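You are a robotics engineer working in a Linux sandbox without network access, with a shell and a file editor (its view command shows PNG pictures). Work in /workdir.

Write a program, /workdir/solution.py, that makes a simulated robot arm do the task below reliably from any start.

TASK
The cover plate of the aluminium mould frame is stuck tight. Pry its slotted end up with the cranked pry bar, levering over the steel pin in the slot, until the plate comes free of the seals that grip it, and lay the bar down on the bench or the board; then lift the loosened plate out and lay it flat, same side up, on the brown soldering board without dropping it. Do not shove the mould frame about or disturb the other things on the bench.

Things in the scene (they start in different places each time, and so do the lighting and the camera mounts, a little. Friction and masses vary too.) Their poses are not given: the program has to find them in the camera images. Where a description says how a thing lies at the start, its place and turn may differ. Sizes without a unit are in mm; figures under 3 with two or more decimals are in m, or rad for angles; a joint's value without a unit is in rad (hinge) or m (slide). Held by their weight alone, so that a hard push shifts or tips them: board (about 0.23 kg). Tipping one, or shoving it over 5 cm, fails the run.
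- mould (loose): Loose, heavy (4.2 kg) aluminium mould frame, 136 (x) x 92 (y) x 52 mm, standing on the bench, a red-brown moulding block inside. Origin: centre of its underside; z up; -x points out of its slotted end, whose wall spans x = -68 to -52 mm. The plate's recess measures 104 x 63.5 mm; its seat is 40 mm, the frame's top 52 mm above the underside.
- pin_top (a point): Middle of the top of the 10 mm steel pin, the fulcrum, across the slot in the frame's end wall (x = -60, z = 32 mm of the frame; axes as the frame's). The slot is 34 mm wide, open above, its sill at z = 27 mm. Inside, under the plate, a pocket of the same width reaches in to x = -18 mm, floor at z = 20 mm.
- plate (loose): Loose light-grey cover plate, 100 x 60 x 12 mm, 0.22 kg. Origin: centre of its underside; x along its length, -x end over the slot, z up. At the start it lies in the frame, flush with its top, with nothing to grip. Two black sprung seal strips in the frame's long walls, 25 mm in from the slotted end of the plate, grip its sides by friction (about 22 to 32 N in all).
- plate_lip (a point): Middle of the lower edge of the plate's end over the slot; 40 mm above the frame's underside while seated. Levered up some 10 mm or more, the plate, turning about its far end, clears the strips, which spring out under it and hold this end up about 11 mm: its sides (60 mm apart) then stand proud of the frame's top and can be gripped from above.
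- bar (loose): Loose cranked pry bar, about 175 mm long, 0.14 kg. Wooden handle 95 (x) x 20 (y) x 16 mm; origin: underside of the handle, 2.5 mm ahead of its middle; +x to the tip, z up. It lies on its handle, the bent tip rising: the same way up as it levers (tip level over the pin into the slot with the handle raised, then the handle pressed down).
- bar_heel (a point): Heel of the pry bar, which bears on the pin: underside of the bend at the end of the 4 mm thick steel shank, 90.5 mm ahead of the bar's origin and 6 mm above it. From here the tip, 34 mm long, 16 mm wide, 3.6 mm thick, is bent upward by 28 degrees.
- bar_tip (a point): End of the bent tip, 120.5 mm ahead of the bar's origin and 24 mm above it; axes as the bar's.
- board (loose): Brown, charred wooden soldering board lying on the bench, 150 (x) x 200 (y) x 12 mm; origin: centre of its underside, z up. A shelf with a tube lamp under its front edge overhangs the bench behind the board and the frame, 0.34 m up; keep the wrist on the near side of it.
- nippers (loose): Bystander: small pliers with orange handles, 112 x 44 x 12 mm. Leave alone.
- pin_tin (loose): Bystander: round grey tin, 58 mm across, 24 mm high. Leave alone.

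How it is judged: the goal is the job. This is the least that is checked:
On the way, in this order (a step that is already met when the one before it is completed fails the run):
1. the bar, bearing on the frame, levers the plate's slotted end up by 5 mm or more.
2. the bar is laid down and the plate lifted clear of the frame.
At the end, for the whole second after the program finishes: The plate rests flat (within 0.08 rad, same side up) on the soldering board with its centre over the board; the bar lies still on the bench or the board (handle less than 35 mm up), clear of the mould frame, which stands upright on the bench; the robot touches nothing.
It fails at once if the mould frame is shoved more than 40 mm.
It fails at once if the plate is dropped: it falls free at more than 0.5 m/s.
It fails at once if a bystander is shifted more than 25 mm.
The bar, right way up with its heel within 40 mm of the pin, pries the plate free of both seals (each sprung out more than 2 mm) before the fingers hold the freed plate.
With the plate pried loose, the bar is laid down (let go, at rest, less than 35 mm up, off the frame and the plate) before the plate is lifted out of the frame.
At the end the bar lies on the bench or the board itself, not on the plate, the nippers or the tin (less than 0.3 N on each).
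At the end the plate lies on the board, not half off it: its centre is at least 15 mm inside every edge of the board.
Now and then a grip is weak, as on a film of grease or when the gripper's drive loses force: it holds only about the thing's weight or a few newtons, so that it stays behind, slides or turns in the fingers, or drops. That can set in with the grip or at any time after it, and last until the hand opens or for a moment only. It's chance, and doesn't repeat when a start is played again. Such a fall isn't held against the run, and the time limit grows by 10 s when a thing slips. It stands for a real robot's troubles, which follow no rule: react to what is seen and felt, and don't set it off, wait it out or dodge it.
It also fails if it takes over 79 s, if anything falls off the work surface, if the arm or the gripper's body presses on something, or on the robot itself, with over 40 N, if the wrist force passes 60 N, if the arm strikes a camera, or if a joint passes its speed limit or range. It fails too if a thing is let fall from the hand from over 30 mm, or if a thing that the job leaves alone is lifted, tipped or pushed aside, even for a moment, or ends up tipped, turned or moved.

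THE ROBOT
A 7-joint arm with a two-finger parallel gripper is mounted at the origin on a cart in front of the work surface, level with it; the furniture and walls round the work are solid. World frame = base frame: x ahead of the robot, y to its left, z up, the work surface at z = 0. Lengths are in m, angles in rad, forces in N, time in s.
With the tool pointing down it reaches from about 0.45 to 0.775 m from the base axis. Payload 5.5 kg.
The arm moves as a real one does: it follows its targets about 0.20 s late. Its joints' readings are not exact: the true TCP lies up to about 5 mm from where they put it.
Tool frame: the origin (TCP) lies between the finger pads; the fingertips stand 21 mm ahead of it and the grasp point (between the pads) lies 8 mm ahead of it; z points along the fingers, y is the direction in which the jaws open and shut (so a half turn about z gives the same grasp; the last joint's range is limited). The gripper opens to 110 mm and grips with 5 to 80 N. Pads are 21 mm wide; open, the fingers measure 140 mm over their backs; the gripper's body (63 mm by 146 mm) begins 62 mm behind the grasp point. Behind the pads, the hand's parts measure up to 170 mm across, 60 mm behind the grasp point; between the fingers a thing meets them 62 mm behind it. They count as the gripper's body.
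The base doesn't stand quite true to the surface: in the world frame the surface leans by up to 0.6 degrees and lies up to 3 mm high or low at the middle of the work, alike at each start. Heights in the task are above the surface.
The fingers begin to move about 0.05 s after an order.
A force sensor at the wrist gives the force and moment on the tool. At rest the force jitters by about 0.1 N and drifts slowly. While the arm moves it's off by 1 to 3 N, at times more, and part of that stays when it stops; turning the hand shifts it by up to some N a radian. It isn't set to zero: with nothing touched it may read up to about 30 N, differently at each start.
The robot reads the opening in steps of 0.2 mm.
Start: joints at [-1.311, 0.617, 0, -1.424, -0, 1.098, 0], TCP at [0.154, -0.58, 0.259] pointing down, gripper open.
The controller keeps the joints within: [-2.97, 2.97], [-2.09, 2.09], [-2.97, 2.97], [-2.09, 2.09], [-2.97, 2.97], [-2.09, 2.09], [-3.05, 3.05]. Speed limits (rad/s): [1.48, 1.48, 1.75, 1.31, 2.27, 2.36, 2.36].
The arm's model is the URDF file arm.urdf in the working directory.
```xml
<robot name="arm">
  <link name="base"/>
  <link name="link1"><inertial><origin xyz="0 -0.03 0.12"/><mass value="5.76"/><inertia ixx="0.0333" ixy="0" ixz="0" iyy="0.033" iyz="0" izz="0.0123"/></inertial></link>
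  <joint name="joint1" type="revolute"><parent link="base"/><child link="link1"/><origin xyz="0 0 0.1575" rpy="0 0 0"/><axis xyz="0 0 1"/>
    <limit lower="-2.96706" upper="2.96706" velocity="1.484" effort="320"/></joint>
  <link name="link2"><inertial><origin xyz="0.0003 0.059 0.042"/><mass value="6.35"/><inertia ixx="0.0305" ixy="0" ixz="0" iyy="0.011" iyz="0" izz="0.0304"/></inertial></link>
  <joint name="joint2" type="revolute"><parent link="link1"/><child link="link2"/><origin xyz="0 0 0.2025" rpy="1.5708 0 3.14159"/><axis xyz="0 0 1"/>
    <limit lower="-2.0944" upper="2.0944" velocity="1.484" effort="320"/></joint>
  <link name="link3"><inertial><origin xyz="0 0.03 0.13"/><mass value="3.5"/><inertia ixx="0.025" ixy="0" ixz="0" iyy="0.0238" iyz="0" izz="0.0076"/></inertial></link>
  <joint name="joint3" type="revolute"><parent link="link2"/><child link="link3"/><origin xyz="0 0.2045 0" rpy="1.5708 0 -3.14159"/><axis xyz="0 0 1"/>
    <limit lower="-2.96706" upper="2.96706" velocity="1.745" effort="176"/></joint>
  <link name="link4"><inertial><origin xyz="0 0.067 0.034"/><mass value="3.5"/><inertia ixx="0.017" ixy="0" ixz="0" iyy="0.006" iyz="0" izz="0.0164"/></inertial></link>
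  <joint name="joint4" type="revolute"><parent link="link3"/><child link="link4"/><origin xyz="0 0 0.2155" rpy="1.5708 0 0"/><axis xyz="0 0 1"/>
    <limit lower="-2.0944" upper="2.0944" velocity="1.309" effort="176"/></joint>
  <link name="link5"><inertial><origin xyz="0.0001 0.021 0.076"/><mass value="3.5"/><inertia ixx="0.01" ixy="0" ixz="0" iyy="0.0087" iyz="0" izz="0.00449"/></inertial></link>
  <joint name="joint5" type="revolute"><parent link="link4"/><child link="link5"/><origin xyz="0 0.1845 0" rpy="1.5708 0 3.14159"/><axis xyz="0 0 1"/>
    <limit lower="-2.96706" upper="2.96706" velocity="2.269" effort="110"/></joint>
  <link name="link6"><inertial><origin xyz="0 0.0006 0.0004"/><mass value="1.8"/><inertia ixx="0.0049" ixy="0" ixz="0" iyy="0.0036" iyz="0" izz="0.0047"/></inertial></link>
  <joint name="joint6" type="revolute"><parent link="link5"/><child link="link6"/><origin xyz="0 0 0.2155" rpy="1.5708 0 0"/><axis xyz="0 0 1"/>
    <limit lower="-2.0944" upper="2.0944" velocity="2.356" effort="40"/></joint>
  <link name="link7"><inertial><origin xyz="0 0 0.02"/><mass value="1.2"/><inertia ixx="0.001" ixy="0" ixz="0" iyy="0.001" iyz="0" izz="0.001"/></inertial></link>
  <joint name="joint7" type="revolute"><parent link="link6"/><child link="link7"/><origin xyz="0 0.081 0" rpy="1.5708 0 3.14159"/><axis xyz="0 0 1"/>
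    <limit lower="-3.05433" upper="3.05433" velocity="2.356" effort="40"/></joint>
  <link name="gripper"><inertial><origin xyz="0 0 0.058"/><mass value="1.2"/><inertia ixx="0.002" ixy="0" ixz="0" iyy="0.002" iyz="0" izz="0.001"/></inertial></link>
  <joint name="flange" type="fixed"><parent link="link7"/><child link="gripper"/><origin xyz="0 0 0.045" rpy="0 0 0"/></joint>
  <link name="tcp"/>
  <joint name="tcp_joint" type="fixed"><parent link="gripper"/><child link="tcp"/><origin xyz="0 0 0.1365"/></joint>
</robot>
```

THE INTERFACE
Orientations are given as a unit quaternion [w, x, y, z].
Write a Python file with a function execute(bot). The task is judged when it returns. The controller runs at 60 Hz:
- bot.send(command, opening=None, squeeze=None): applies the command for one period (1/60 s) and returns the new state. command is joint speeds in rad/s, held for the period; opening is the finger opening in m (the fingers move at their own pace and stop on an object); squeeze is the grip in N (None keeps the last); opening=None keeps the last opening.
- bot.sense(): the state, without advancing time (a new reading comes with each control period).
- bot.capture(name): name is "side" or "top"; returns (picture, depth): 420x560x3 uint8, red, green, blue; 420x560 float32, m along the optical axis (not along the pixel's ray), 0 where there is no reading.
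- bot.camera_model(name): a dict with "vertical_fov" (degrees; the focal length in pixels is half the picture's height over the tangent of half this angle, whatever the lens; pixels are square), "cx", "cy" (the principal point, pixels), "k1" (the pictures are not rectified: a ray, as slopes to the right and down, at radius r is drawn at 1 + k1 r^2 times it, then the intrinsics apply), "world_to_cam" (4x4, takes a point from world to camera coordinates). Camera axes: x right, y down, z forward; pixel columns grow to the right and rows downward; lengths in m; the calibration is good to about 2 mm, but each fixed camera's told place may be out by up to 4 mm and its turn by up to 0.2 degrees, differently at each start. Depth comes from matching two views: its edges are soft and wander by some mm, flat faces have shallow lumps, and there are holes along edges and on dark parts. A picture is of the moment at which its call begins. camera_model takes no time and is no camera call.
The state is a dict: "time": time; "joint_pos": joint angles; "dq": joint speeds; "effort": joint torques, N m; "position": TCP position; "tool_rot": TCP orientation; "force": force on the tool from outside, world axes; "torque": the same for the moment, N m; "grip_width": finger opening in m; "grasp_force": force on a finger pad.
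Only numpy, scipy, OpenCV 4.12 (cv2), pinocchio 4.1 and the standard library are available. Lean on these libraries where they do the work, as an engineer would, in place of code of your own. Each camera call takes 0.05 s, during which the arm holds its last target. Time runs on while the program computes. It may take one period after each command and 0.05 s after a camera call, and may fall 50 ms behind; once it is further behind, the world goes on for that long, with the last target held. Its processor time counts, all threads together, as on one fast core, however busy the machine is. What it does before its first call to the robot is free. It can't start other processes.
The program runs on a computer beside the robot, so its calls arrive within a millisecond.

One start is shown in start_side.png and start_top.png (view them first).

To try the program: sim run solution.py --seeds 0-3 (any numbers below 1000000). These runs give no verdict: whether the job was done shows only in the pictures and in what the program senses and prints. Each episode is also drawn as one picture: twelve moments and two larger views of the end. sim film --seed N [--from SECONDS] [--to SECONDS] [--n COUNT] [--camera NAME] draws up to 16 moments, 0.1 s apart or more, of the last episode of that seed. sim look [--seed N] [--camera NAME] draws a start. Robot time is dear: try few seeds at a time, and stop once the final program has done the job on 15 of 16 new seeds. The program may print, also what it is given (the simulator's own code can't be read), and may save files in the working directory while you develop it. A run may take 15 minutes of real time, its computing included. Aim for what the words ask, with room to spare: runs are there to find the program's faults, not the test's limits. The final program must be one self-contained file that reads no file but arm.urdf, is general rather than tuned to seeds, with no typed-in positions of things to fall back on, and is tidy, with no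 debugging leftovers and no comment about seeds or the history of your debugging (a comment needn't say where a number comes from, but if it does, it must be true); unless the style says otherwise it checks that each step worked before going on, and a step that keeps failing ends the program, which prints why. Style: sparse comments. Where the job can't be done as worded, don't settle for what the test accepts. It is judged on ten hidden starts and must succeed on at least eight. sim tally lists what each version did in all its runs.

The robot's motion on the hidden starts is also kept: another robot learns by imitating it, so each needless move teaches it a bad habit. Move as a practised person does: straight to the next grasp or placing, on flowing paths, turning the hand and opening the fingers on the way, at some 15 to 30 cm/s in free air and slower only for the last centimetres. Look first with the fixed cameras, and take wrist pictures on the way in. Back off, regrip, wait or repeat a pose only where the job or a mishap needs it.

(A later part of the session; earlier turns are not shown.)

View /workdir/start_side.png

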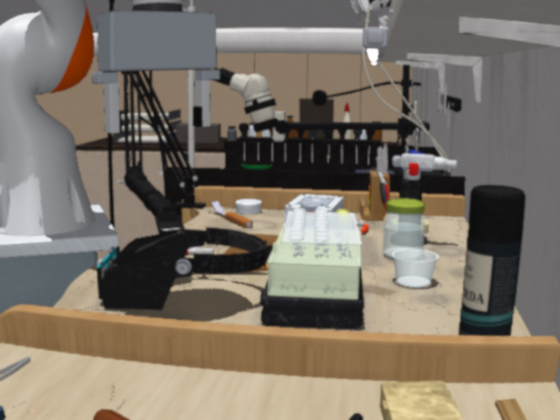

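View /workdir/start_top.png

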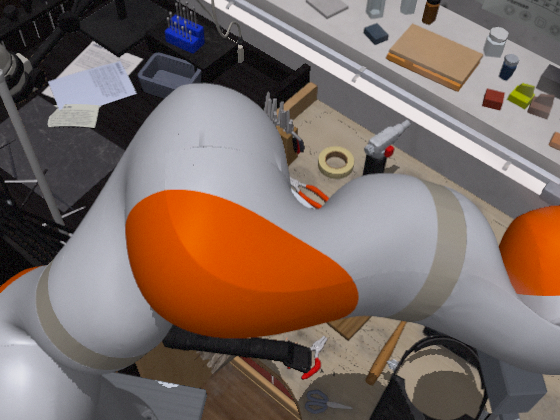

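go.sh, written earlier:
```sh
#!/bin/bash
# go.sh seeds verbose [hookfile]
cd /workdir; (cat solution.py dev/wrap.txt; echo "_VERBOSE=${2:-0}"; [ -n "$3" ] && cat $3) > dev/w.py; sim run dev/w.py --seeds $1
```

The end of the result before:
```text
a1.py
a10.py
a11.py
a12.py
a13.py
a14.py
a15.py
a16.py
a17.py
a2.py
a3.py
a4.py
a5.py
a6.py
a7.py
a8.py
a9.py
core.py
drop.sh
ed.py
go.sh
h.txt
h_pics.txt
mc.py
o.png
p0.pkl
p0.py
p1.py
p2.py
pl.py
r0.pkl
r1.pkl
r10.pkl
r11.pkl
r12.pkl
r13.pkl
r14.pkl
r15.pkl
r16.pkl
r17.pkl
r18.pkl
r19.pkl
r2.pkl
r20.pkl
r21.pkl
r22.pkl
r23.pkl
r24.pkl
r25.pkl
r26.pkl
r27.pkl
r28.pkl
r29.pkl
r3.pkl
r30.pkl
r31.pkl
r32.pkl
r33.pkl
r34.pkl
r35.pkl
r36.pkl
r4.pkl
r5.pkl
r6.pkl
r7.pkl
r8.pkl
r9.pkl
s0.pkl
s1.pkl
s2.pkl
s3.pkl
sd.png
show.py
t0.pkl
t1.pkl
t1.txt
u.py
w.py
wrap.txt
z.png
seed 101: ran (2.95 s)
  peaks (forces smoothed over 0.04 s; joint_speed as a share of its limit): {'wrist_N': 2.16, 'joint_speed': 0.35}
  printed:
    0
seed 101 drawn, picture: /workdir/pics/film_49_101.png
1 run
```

```bash
cd /workdir && cat dev/wrap.txt; cat > dev/b1.py <<'EOF'
import sys; sys.path.insert(0,'.')
from solution import *
import pickle
m,pic,st=pickle.load(open('dev/lk0.pkl','rb'))
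v=View(Camera(m),*pic)
px=v.screws()
print(px, sample(v.height,px))
try: print(v.frame())
except Trouble as e: print(e)
im=cv2.resize(pic[0][120:260,180:340,::-1],None,fx=7,fy=7,interpolation=cv2.INTER_NEAREST)
for p in px: cv2.circle(im,(int((p[0]-180+.5)*7),int((p[1]-120+.5)*7)),16,(0,255,0),1)
cv2.imwrite('dev/o.png',im)
EOF
python3 dev/b1.py
```

View /workdir/dev/o.png

```text

# ---- development wrapper
import pickle as _pk, os as _os, time as _tm, traceback as _tb
_execute = execute
_HOOK = None
def _s(p):
    if isinstance(p,pin.SE3): return "(%.1f %.1f %.1f|%.1f %.1f %.1f)"%(*(p.translation*1e3),*np.degrees(pin.rpy.matrixToRpy(p.rotation)))
    if isinstance(p,(tuple,list)): return " ".join(_s(x) for x in p)
    if isinstance(p,(np.ndarray,float)): return str(np.round(p*1e3,1))
    return str(p)[:20] if not isinstance(p,View) else ''
class _Bot:
    def __init__(s,b): s.b=b;s.log=[];s.pics=[];s.ev=[];s.t=0;s.job=None;s.stage='';s.t0=0
    def send(s,c,opening=None,squeeze=None):
        if _HOOK: opening,squeeze=_HOOK(s,opening,squeeze)
        st=s.b.send(c,opening=opening,squeeze=squeeze);s.log.append((np.array(c),st,s.stage));s.t=st['time'];return st
    def sense(s): return s.b.sense()
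    def camera_model(s,n): return s.b.camera_model(n)
    def capture(s,n):
        st=s.b.sense();r=s.b.capture(n);s.pics.append((st,s.b.camera_model(n),*r));return r
def execute(bot):
    B=_Bot(bot);undo=[]
    def wrap(cls,name):
        if not hasattr(cls,name): return
        f=getattr(cls,name);undo.append((cls,name,f))
        def g(self,*a,**k):
            t=B.t;old=B.stage,B.t0
            if cls is Job: B.job=self;B.stage=name;B.t0=t
            try: r=f(self,*a,**k)
            finally: B.stage,B.t0=old
            x=''
            if name=='choose_grip': x=_s((self.grip,self.cant))
            if name=='touch_down':
                j=B.job;x=_s(j.frame.actInv(self.pose))
                if B.stage=='insert_bar': x='heel '+_s(j.frame.actInv(self.pose*j.grip.inverse()*HEEL))
                if B.stage=='lay_plate': x='plate '+_s(j.board.actInv(self.pose*j.grip.inverse()))
            B.ev.append((t,B.t,name,r.homogeneous if isinstance(r,pin.SE3) else None,B.job.arm.offset.copy()))
            if _VERBOSE or name in('frame','bar','touch_down','plate','choose_grip','shows_handle','shows_metal','plate_rise'): print("%.2f-%.2f %s %s %s"%(t,B.t,name,'' if r is None else _s(r),x))
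            return r
        setattr(cls,name,g)
    for n in 'hand frame board bar plate tins bar_roll shows_handle shows_metal'.split(): wrap(View,n)
    for n in 'survey plate_rise choose_grip choose_plate_grasp take_bar insert_bar lever withdraw_bar lay_bar take_plate lay_plate let_go'.split(): wrap(Job,n)
    wrap(Arm,'touch_down')
    try:
        _execute(B)
        B.capture('top')
    finally:
        for c,n,f in undo:setattr(c,n,f)
        k=0
        while _os.path.exists(f"dev/r{k}.pkl"):k+=1
        _pk.dump((B.log,B.pics,B.ev),open(f"dev/r{k}.pkl","wb"))
        t=np.array([l[1]['time'] for l in B.log]);d=np.diff(t)
        print('log',k,'gaps',[(round(float(a),2),round(float(b),2)) for a,b in zip(t[:-1][d>.075],d[d>.075])])
[[248.52329714 176.58656978]
 [  8.99768842 180.99793698]
 [231.48188799 185.60045594]
 [216.16419604 188.53197263]
 [269.4791598  201.02140139]
 [ 24.81694143 203.96413007]
 [157.12272581 203.7223702 ]
 [282.79232049 204.2009795 ]
 [252.04182338 210.44547293]
 [231.54367125 210.83737506]
 [250.88123297 221.80482833]
 [397.25248272 223.07282002]
 [180.70178174 234.06912062]
 [204.14736807 233.72052992]
 [196.90379133 237.02674709]
 [193.98196584 238.84096564]
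 [211.13856953 254.92174352]
 [470.17858963 254.79959839]
 [428.22638739 313.03630788]
 [425.37421757 316.36732256]
 [433.45765347 321.96765331]
 [444.09488958 325.04117985]
 [449.89040677 326.109041  ]
 [428.03927299 327.85222834]
 [455.43246289 327.79400839]
 [421.85531379 331.18794815]
 [437.88175686 331.11222438]
 [431.81152904 332.19641416]
 [426.18165952 333.76851997]
 [469.04493672 334.81460515]
 [534.85766292 336.10497755]
 [415.20143724 337.78011397]
 [473.02117419 338.17213176]
 [407.87616279 342.99117357]
 [531.02260125 343.00989541]
 [480.27079614 346.00191897]
 [402.9706738  349.90368274]
 [527.05958383 350.05072471]
 [480.00066494 358.09070733]
 [396.64270048 359.75886662]
 [519.99782576 360.10308262]
 [487.13566246 366.76518729]
 [394.256333   368.91744291]
 [486.17227384 379.12043787]
 [386.98314591 383.86592894]
 [483.61505134 391.03317188]
 [377.96620736 401.92843131]
 [478.72969495 403.85439631]] [0.04839375 0.01094983 0.05048674 0.03312375 0.04478346 0.01176318
 0.07389338 0.03572427 0.04925931 0.03218728 0.04898393 0.00769403
 0.01230605 0.0075661  0.01795514 0.01207855 0.00466514 0.03803758
 0.02837368 0.01442324 0.04207553 0.07013612 0.07045603 0.07270267
 0.06932428 0.07021775 0.04873247 0.04999581 0.05032288 0.07211506
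 0.04403706 0.06042234 0.07212094 0.05403024 0.05873938 0.06611555
 0.03893806 0.05946035 0.05015259 0.04701791 0.04211979 0.07215198
 0.0711462  0.03537618 0.06884313 0.03134119 0.05598264 0.05353664]
the mould frame is not in sight
```

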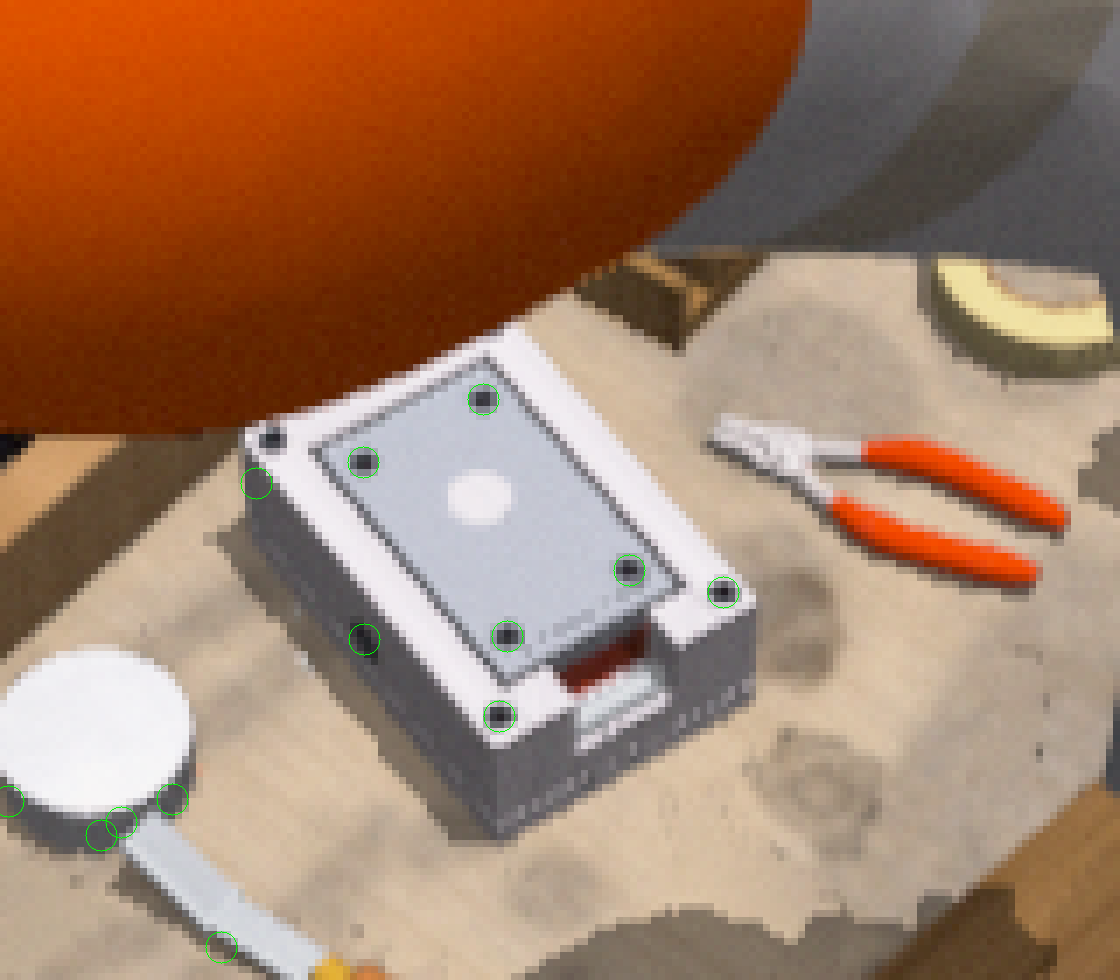

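```bash
cd /workdir && cp solution.py dev/old.py && PYTHONPATH=dev python3 - <<'EOF'
from ed import *
rep("""        model = found = []
        for diagonal in (pattern[3] - pattern[0], pattern[2] - pattern[1]):
""","""        best = 0
        for diagonal in 2 * pattern[[0, 1, 4, 5]]:
""")
rep("""                if hit.sum() > len(model):
                    model, found = pattern[hit], spots[gaps.argmin(1)][hit]
        if len(model) < 4:
""","""                score = hit.sum() + hit[:4].sum()  # the frame's own screws count double
                if score > best:
                    best, model, found = score, pattern[hit], spots[gaps.argmin(1)][hit]
        if best < 7:
""")
save()
EOF
cat > dev/b2.py <<'EOF'
import sys; sys.path.insert(0,'.'); sys.path.insert(0,'dev')
import solution as S, old as O, pickle, numpy as np, time
def fr(M,m,a,b):
    v=M.View(M.Camera(m),a,b)
    t=time.process_time()
    try: r=v.frame()
    except M.Trouble: r=None
    return r,time.process_time()-t
f=lambda p: None if p is None else np.round([*p.translation[:2]*1e3,np.degrees(S.heading(p))],1)
m,pic,st=pickle.load(open('dev/lk0.pkl','rb')); print(f(fr(S,m,*pic)[0]))
n=0;T=[]
for k in range(37):
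    try: log,pics,ev=pickle.load(open(f'dev/r{k}.pkl','rb'))
    except Exception as e: continue
    first=None
    for i,(st,m,a,b) in enumerate(pics):
        if np.linalg.inv(m['world_to_cam'])[2,3]<0.6: continue
        o,t0=fr(O,m,a,b); s,t1=fr(S,m,a,b); n+=1; T.append((t0,t1))
        if first is None and o is not None: first=f(o)
        if (o is None)!=(s is None) or (o is not None and abs(f(o)-f(s)).max()>0.05): print(k,i,round(st['time'],1),f(o),f(s),'first',first)
print(n,np.mean(T,0),np.max(T,0))
EOF
OMP_NUM_THREADS=1 python3 dev/b2.py
```

```text
[ 548.  -163.6   43.7]
3 16 9.8 [ 515.7 -138.6 -110.1] [ 516.4 -138.5 -109.7] first [ 515.7 -138.6   69.9]
302 [0.00499377 0.00569211] [0.00670977 0.00904042]
```

```bash
cd /workdir && sim run solution.py --seeds 104-107
```

```text
seed 104: ran (23.52 s, 0.07 s of it while the program computed)
  peaks (forces smoothed over 0.04 s; joint_speed as a share of its limit): {'wrist_N': 10.78, 'joint_speed': 0.65}
  printed:
    Done: the plate lies on the board and the bar on the bench.
seed 105: ran (24.13 s, 0.07 s of it while the program computed)
  peaks (forces smoothed over 0.04 s; joint_speed as a share of its limit): {'wrist_N': 13.74, 'joint_speed': 0.64}
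  printed:
    Done: the plate lies on the board and the bar on the bench.
seed 106: ran (22.81 s, 0.06 s of it while the program computed)
  peaks (forces smoothed over 0.04 s; joint_speed as a share of its limit): {'wrist_N': 11.33, 'joint_speed': 0.64}
  printed:
    Done: the plate lies on the board and the bar on the bench.
seed 107: ran (23.75 s)
  peaks (forces smoothed over 0.04 s; joint_speed as a share of its limit): {'wrist_N': 12.51, 'joint_speed': 0.65}
  printed:
    Done: the plate lies on the board and the bar on the bench.
seed 104 drawn, picture: /workdir/pics/film_53_104.png
seed 105 drawn, picture: /workdir/pics/film_53_105.png
seed 106 drawn, picture: /workdir/pics/film_53_106.png
seed 107 drawn, picture: /workdir/pics/film_53_107.png
4 run
```

```bash
cd /workdir && cat > dev/ends.py <<'EOF'
import sys,cv2,glob,numpy as np,os
ims=[]
for s in sys.argv[1:]:
    f=max(glob.glob(f'pics/film_*_{s}.png'),key=os.path.getmtime)
    im=cv2.resize(cv2.imread(f)[820:1030,180:480],None,fx=2.2,fy=2.2,interpolation=cv2.INTER_CUBIC)
    cv2.putText(im,s,(5,25),0,0.9,(0,255,255),2); ims.append(im)
if len(ims)%2: ims.append(ims[0]*0)
cv2.imwrite('dev/o.png',np.vstack([np.hstack(ims[i:i+2]) for i in range(0,len(ims),2)]))
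EOF
python3 dev/ends.py 104 105 106 107; sim tally | tail -4
```

View /workdir/dev/o.png

```text
version 28, dev/w.py: 2 runs, on seeds 18-19; peak wrist force 12 N, highest fall 0 mm, largest shift of a thing to be left alone 0 mm
version 29, solution.py: 4 runs, on seeds 100-103; peak wrist force 14 N, highest fall 0 mm, largest shift of a thing to be left alone 0 mm
version 30, dev/l.py: 1 runs, on seeds 101; peak wrist force 2 N, highest fall 0 mm, largest shift of a thing to be left alone 0 mm
version 31, solution.py as it stands: 4 runs, on seeds 104-107; peak wrist force 14 N, highest fall 0 mm, largest shift of a thing to be left alone 0 mm
```

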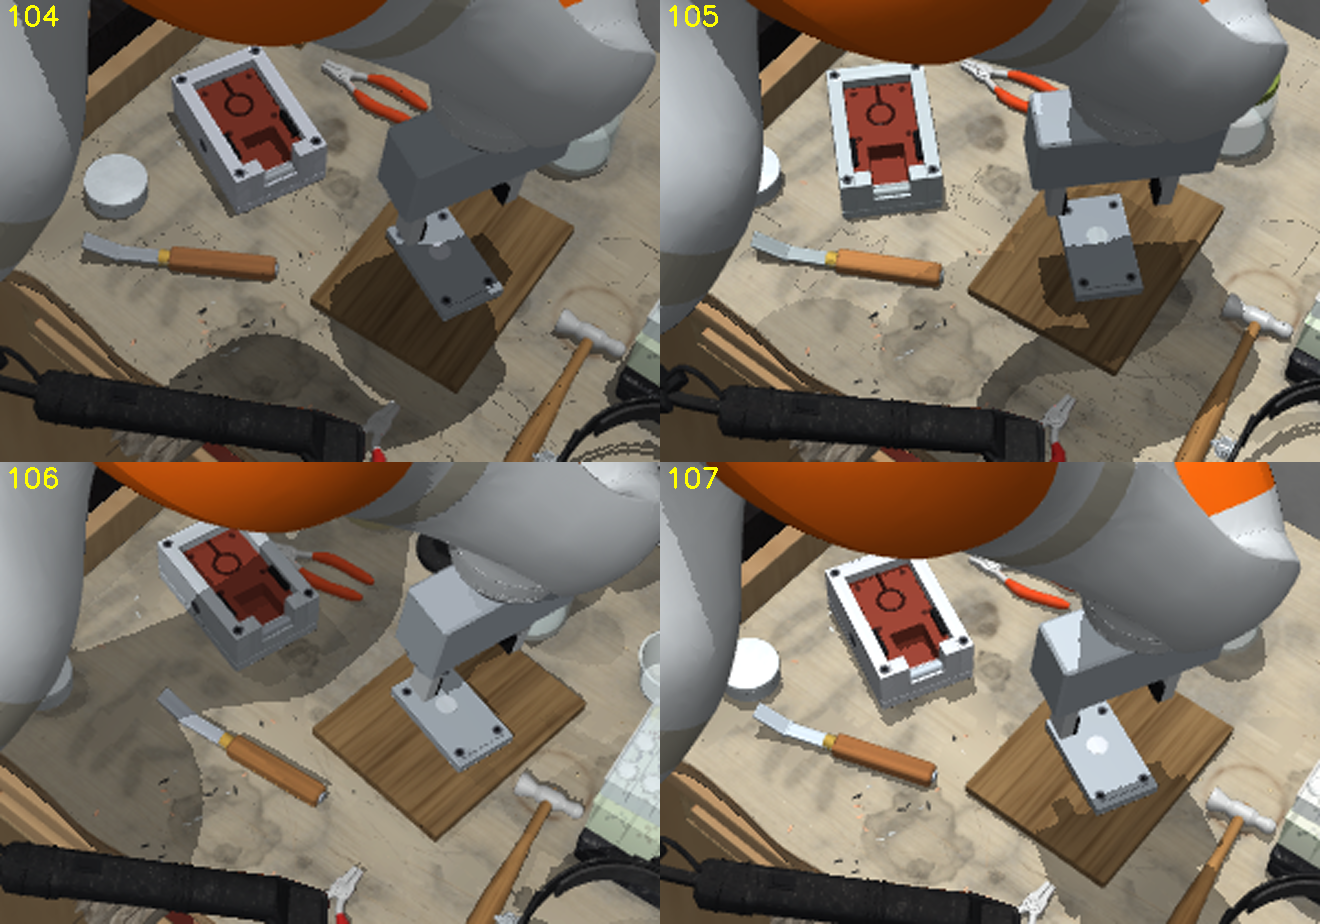

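```bash
cd /workdir && sim tally | tail -2; sim run solution.py --seeds 108-111 && python3 dev/ends.py 108 109 110 111
```

```text
version 30, dev/l.py: 1 runs, on seeds 101; peak wrist force 2 N, highest fall 0 mm, largest shift of a thing to be left alone 0 mm
version 31, solution.py as it stands: 4 runs, on seeds 104-107; peak wrist force 14 N, highest fall 0 mm, largest shift of a thing to be left alone 0 mm
seed 108: ran (22.79 s, 0.06 s of it while the program computed)
  peaks (forces smoothed over 0.04 s; joint_speed as a share of its limit): {'wrist_N': 11.96, 'joint_speed': 0.64}
  printed:
    Done: the plate lies on the board and the bar on the bench.
seed 109: ran (24.17 s, 0.07 s of it while the program computed)
  peaks (forces smoothed over 0.04 s; joint_speed as a share of its limit): {'wrist_N': 11.01, 'joint_speed': 0.64}
  printed:
    Done: the plate lies on the board and the bar on the bench.
seed 110: ran (23.09 s, 0.06 s of it while the program computed)
  peaks (forces smoothed over 0.04 s; joint_speed as a share of its limit): {'wrist_N': 13.14, 'joint_speed': 0.64}
  printed:
    Done: the plate lies on the board and the bar on the bench.
seed 111: ran (23.32 s, 0.06 s of it while the program computed)
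  peaks (forces smoothed over 0.04 s; joint_speed as a share of its limit): {'wrist_N': 12.31, 'joint_speed': 0.64}
  printed:
    Done: the plate lies on the board and the bar on the bench.
seed 108 drawn, picture: /workdir/pics/film_57_108.png
seed 109 drawn, picture: /workdir/pics/film_57_109.png
seed 110 drawn, picture: /workdir/pics/film_57_110.png
seed 111 drawn, picture: /workdir/pics/film_57_111.png
4 run
```

View /workdir/dev/o.png

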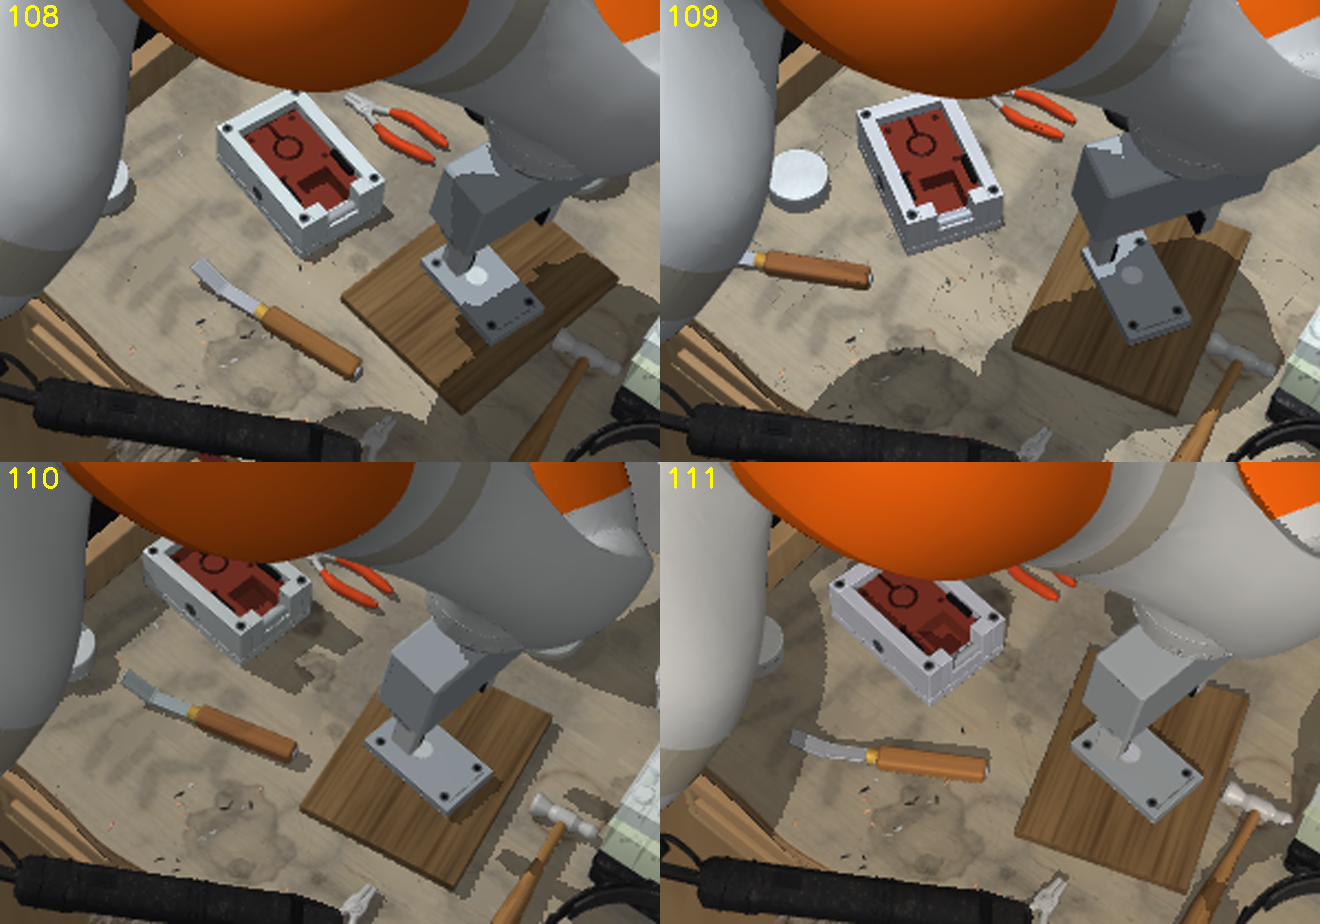

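```bash
cd /workdir && sim run solution.py --seeds 112-115 && python3 dev/ends.py 112 113 114 115
```

```text
seed 112: ran (24.76 s, 0.06 s of it while the program computed)
  peaks (forces smoothed over 0.04 s; joint_speed as a share of its limit): {'wrist_N': 12.06, 'joint_speed': 0.64}
  printed:
    Done: the plate lies on the board and the bar on the bench.
seed 113: ran (24.6 s, 0.05 s of it while the program computed)
  peaks (forces smoothed over 0.04 s; joint_speed as a share of its limit): {'wrist_N': 38.24, 'joint_speed': 0.64}
  printed:
    Try 1: the bar slipped on its way to the bench.
    Done: the plate lies on the board and the bar on the bench.
seed 114: ran (32.25 s, 0.05 s of it while the program computed)
  peaks (forces smoothed over 0.04 s; joint_speed as a share of its limit): {'wrist_N': 13.26, 'joint_speed': 0.64}
  printed:
    Try 1: the bar gave way instead of bearing on the pin.
    Done: the plate lies on the board and the bar on the bench.
seed 115: ran (23.42 s, 0.06 s of it while the program computed)
  peaks (forces smoothed over 0.04 s; joint_speed as a share of its limit): {'wrist_N': 10.96, 'joint_speed': 0.64}
  printed:
    Done: the plate lies on the board and the bar on the bench.
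seed 112 drawn, picture: /workdir/pics/film_61_112.png
seed 113 drawn, picture: /workdir/pics/film_61_113.png
seed 114 drawn, picture: /workdir/pics/film_61_114.png
seed 115 drawn, picture: /workdir/pics/film_61_115.png
4 run
```

View /workdir/dev/o.png

```bash
cd /workdir && sim tally | tail -1; sim film --seed 113 --from 9.5 --to 15.5 --n 16 --camera top; sim film --seed 114 --from 4 --to 22 --n 16 --camera top
```

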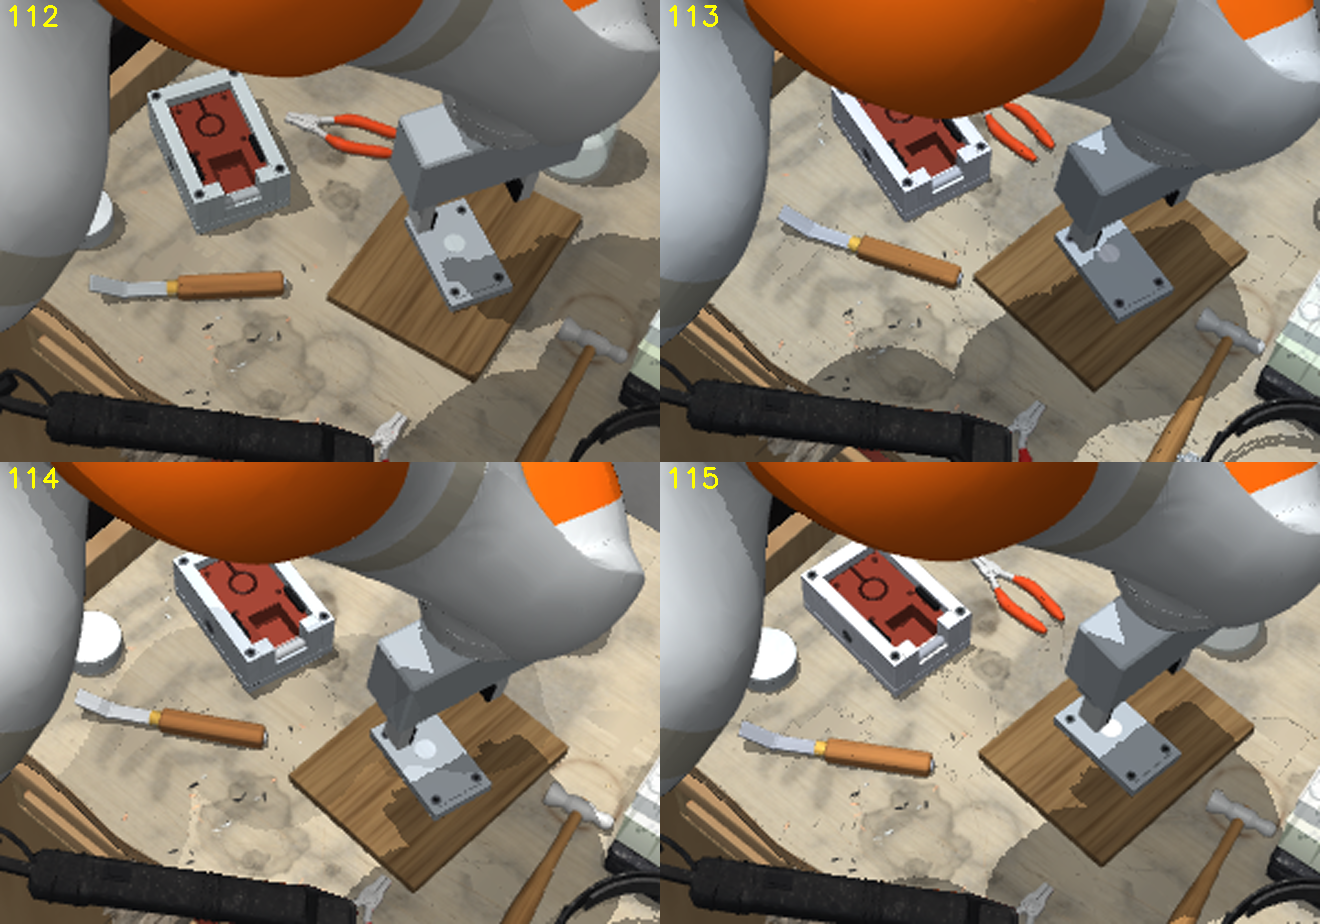

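```text
version 31, solution.py as it stands: 12 runs, on seeds 104-115; peak wrist force 38 N, highest fall 0 mm, largest shift of a thing to be left alone 0 mm
picture: /workdir/pics/part_3_113.png
picture: /workdir/pics/part_4_114.png
```

View /workdir/pics/part_3_113.png

View /workdir/pics/part_4_114.png

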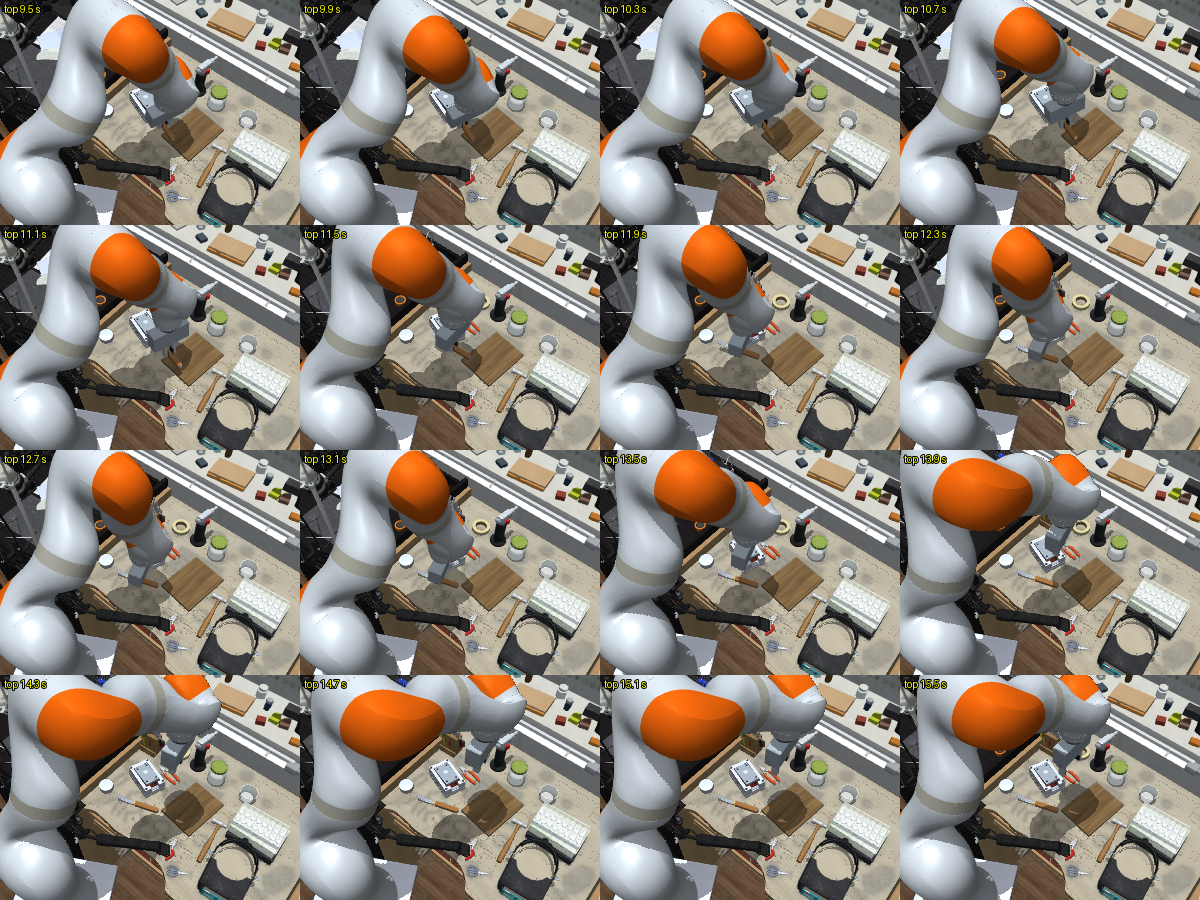

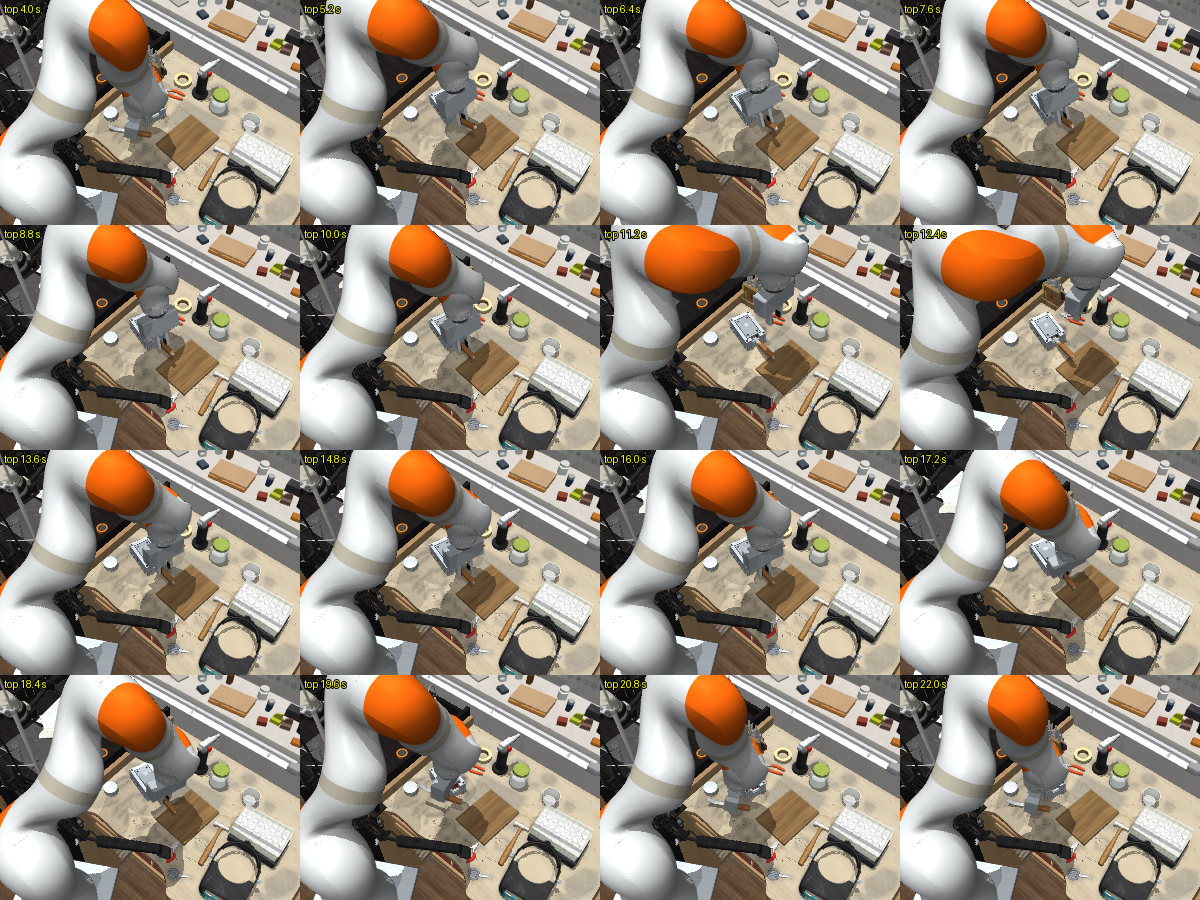

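```bash
cd /workdir && dev/go.sh 113-114
```

```text
seed 113: ran (23.15 s)
  peaks (forces smoothed over 0.04 s; joint_speed as a share of its limit): {'wrist_N': 12.03, 'joint_speed': 0.64}
  printed:
    1.72-1.72 frame (530.8 -194.1 1.3|-0.6 -0.1 41.1) 
    1.75-1.75 bar (405.6 -213.8 0.3|-0.6 0.3 80.5) flat 
    1.78-1.78 choose_grip  (24.5 0.0 25.7|180.0 -4.0 0.0) (0.0 0.0 0.0|0.0 -0.0 0.0)
    5.53-5.53 shows_handle True 
    7.23-7.90 touch_down True heel (-58.3 0.0 32.1|0.0 29.0 0.0)
    10.38-10.47 plate_rise 12.7 
    13.47-13.47 shows_handle True 
    15.27-16.52 touch_down True (-1.3 0.1 72.6|-180.0 0.0 0.0)
    19.12-20.33 touch_down True plate (0.0 -0.0 11.9|0.0 -0.0 -10.9)
    21.80-21.80 shows_metal True 
    Done: the plate lies on the board and the bar on the bench.
    log 37 gaps []
seed 114: ran (23.27 s)
  peaks (forces smoothed over 0.04 s; joint_speed as a share of its limit): {'wrist_N': 14.27, 'joint_speed': 0.64}
  printed:
    1.72-1.72 frame (520.3 -193.9 2.8|-0.7 0.0 42.2) 
    1.75-1.75 bar (392.2 -182.9 1.7|-0.4 0.5 89.6) flat 
    1.78-1.78 choose_grip  (23.1 0.0 26.3|180.0 -8.0 0.0) (0.0 0.0 0.0|0.0 -0.0 0.0)
    5.77-5.77 shows_handle True 
    7.47-8.13 touch_down True heel (-58.3 0.0 32.1|-0.0 29.0 0.0)
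    10.62-10.70 plate_rise 12.1 
    13.77-13.77 shows_handle True 
    15.68-16.80 touch_down True (-1.3 0.0 73.2|180.0 -0.0 -0.0)
    19.40-20.43 touch_down True plate (-0.0 -0.1 12.9|0.0 -0.0 -11.9)
    21.92-21.92 shows_metal True 
    Done: the plate lies on the board and the bar on the bench.
    log 38 gaps []
seed 113 drawn, picture: /workdir/pics/film_63_113.png
seed 114 drawn, picture: /workdir/pics/film_63_114.png
2 run
```

```bash
cd /workdir && sim run solution.py --seeds 116-119 && python3 dev/ends.py 116 117 118 119; sim tally | tail -3
```

```text
seed 116: ran (23.13 s, 0.05 s of it while the program computed)
  peaks (forces smoothed over 0.04 s; joint_speed as a share of its limit): {'wrist_N': 11.75, 'joint_speed': 0.64}
  printed:
    Done: the plate lies on the board and the bar on the bench.
seed 117: ran (23.22 s, 0.07 s of it while the program computed)
  peaks (forces smoothed over 0.04 s; joint_speed as a share of its limit): {'wrist_N': 13.28, 'joint_speed': 0.64}
  printed:
    Done: the plate lies on the board and the bar on the bench.
seed 118: ran (24.42 s)
  peaks (forces smoothed over 0.04 s; joint_speed as a share of its limit): {'wrist_N': 11.43, 'joint_speed': 0.64}
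  printed:
    Done: the plate lies on the board and the bar on the bench.
seed 119: ran (24.28 s, 0.05 s of it while the program computed)
  peaks (forces smoothed over 0.04 s; joint_speed as a share of its limit): {'wrist_N': 12.71, 'joint_speed': 0.65}
  printed:
    Done: the plate lies on the board and the bar on the bench.
seed 116 drawn, picture: /workdir/pics/film_67_116.png
seed 117 drawn, picture: /workdir/pics/film_67_117.png
seed 118 drawn, picture: /workdir/pics/film_67_118.png
seed 119 drawn, picture: /workdir/pics/film_67_119.png
4 run
version 30, dev/l.py: 1 runs, on seeds 101; peak wrist force 2 N, highest fall 0 mm, largest shift of a thing to be left alone 0 mm
version 31, solution.py as it stands: 16 runs, on seeds 104-119; peak wrist force 38 N, highest fall 0 mm, largest shift of a thing to be left alone 0 mm
version 32, dev/w.py: 2 runs, on seeds 113-114; peak wrist force 14 N, highest fall 0 mm, largest shift of a thing to be left alone 0 mm
```

View /workdir/dev/o.png

```bash
cd /workdir && grep -nE "seed|debug|pickle|open\(|imwrite|print\(|^import|^from" solution.py; wc -l solution.py
```

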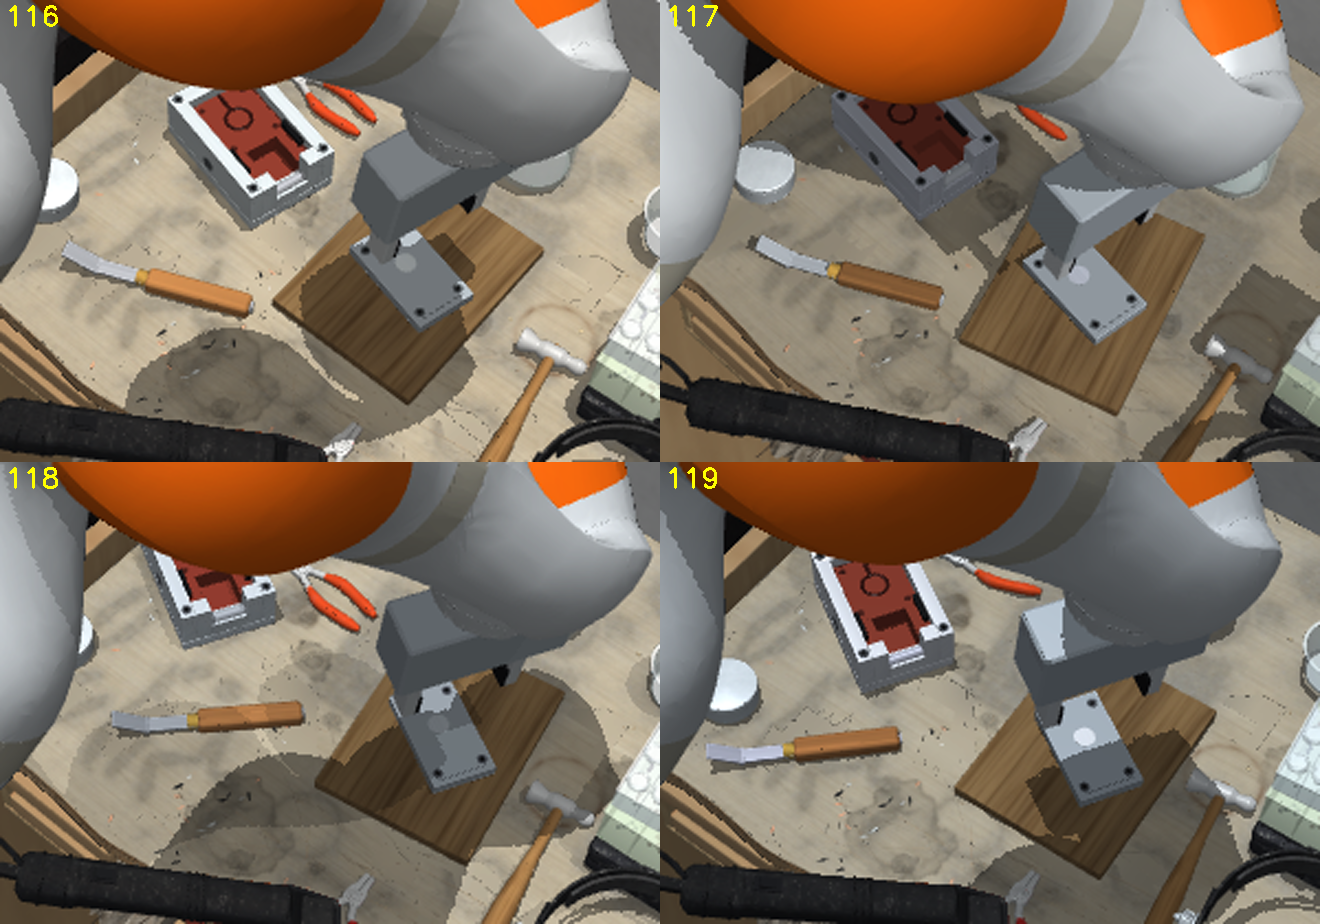

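```text
6:import itertools
7:from contextlib import suppress
9:import cv2
10:import numpy as np
11:import pinocchio as pin
12:from scipy.interpolate import BSpline, CubicSpline
13:from scipy.ndimage import map_coordinates, uniform_filter1d
14:from scipy.optimize import least_squares
15:from scipy.spatial.distance import cdist
916:            print(f"Try {len(troubles)}: {troubles[-1]}.")
926:        print("Done: the plate lies on the board and the bar on the bench.")
929:        print(f"Giving up: {reason}.")
929 solution.py
```

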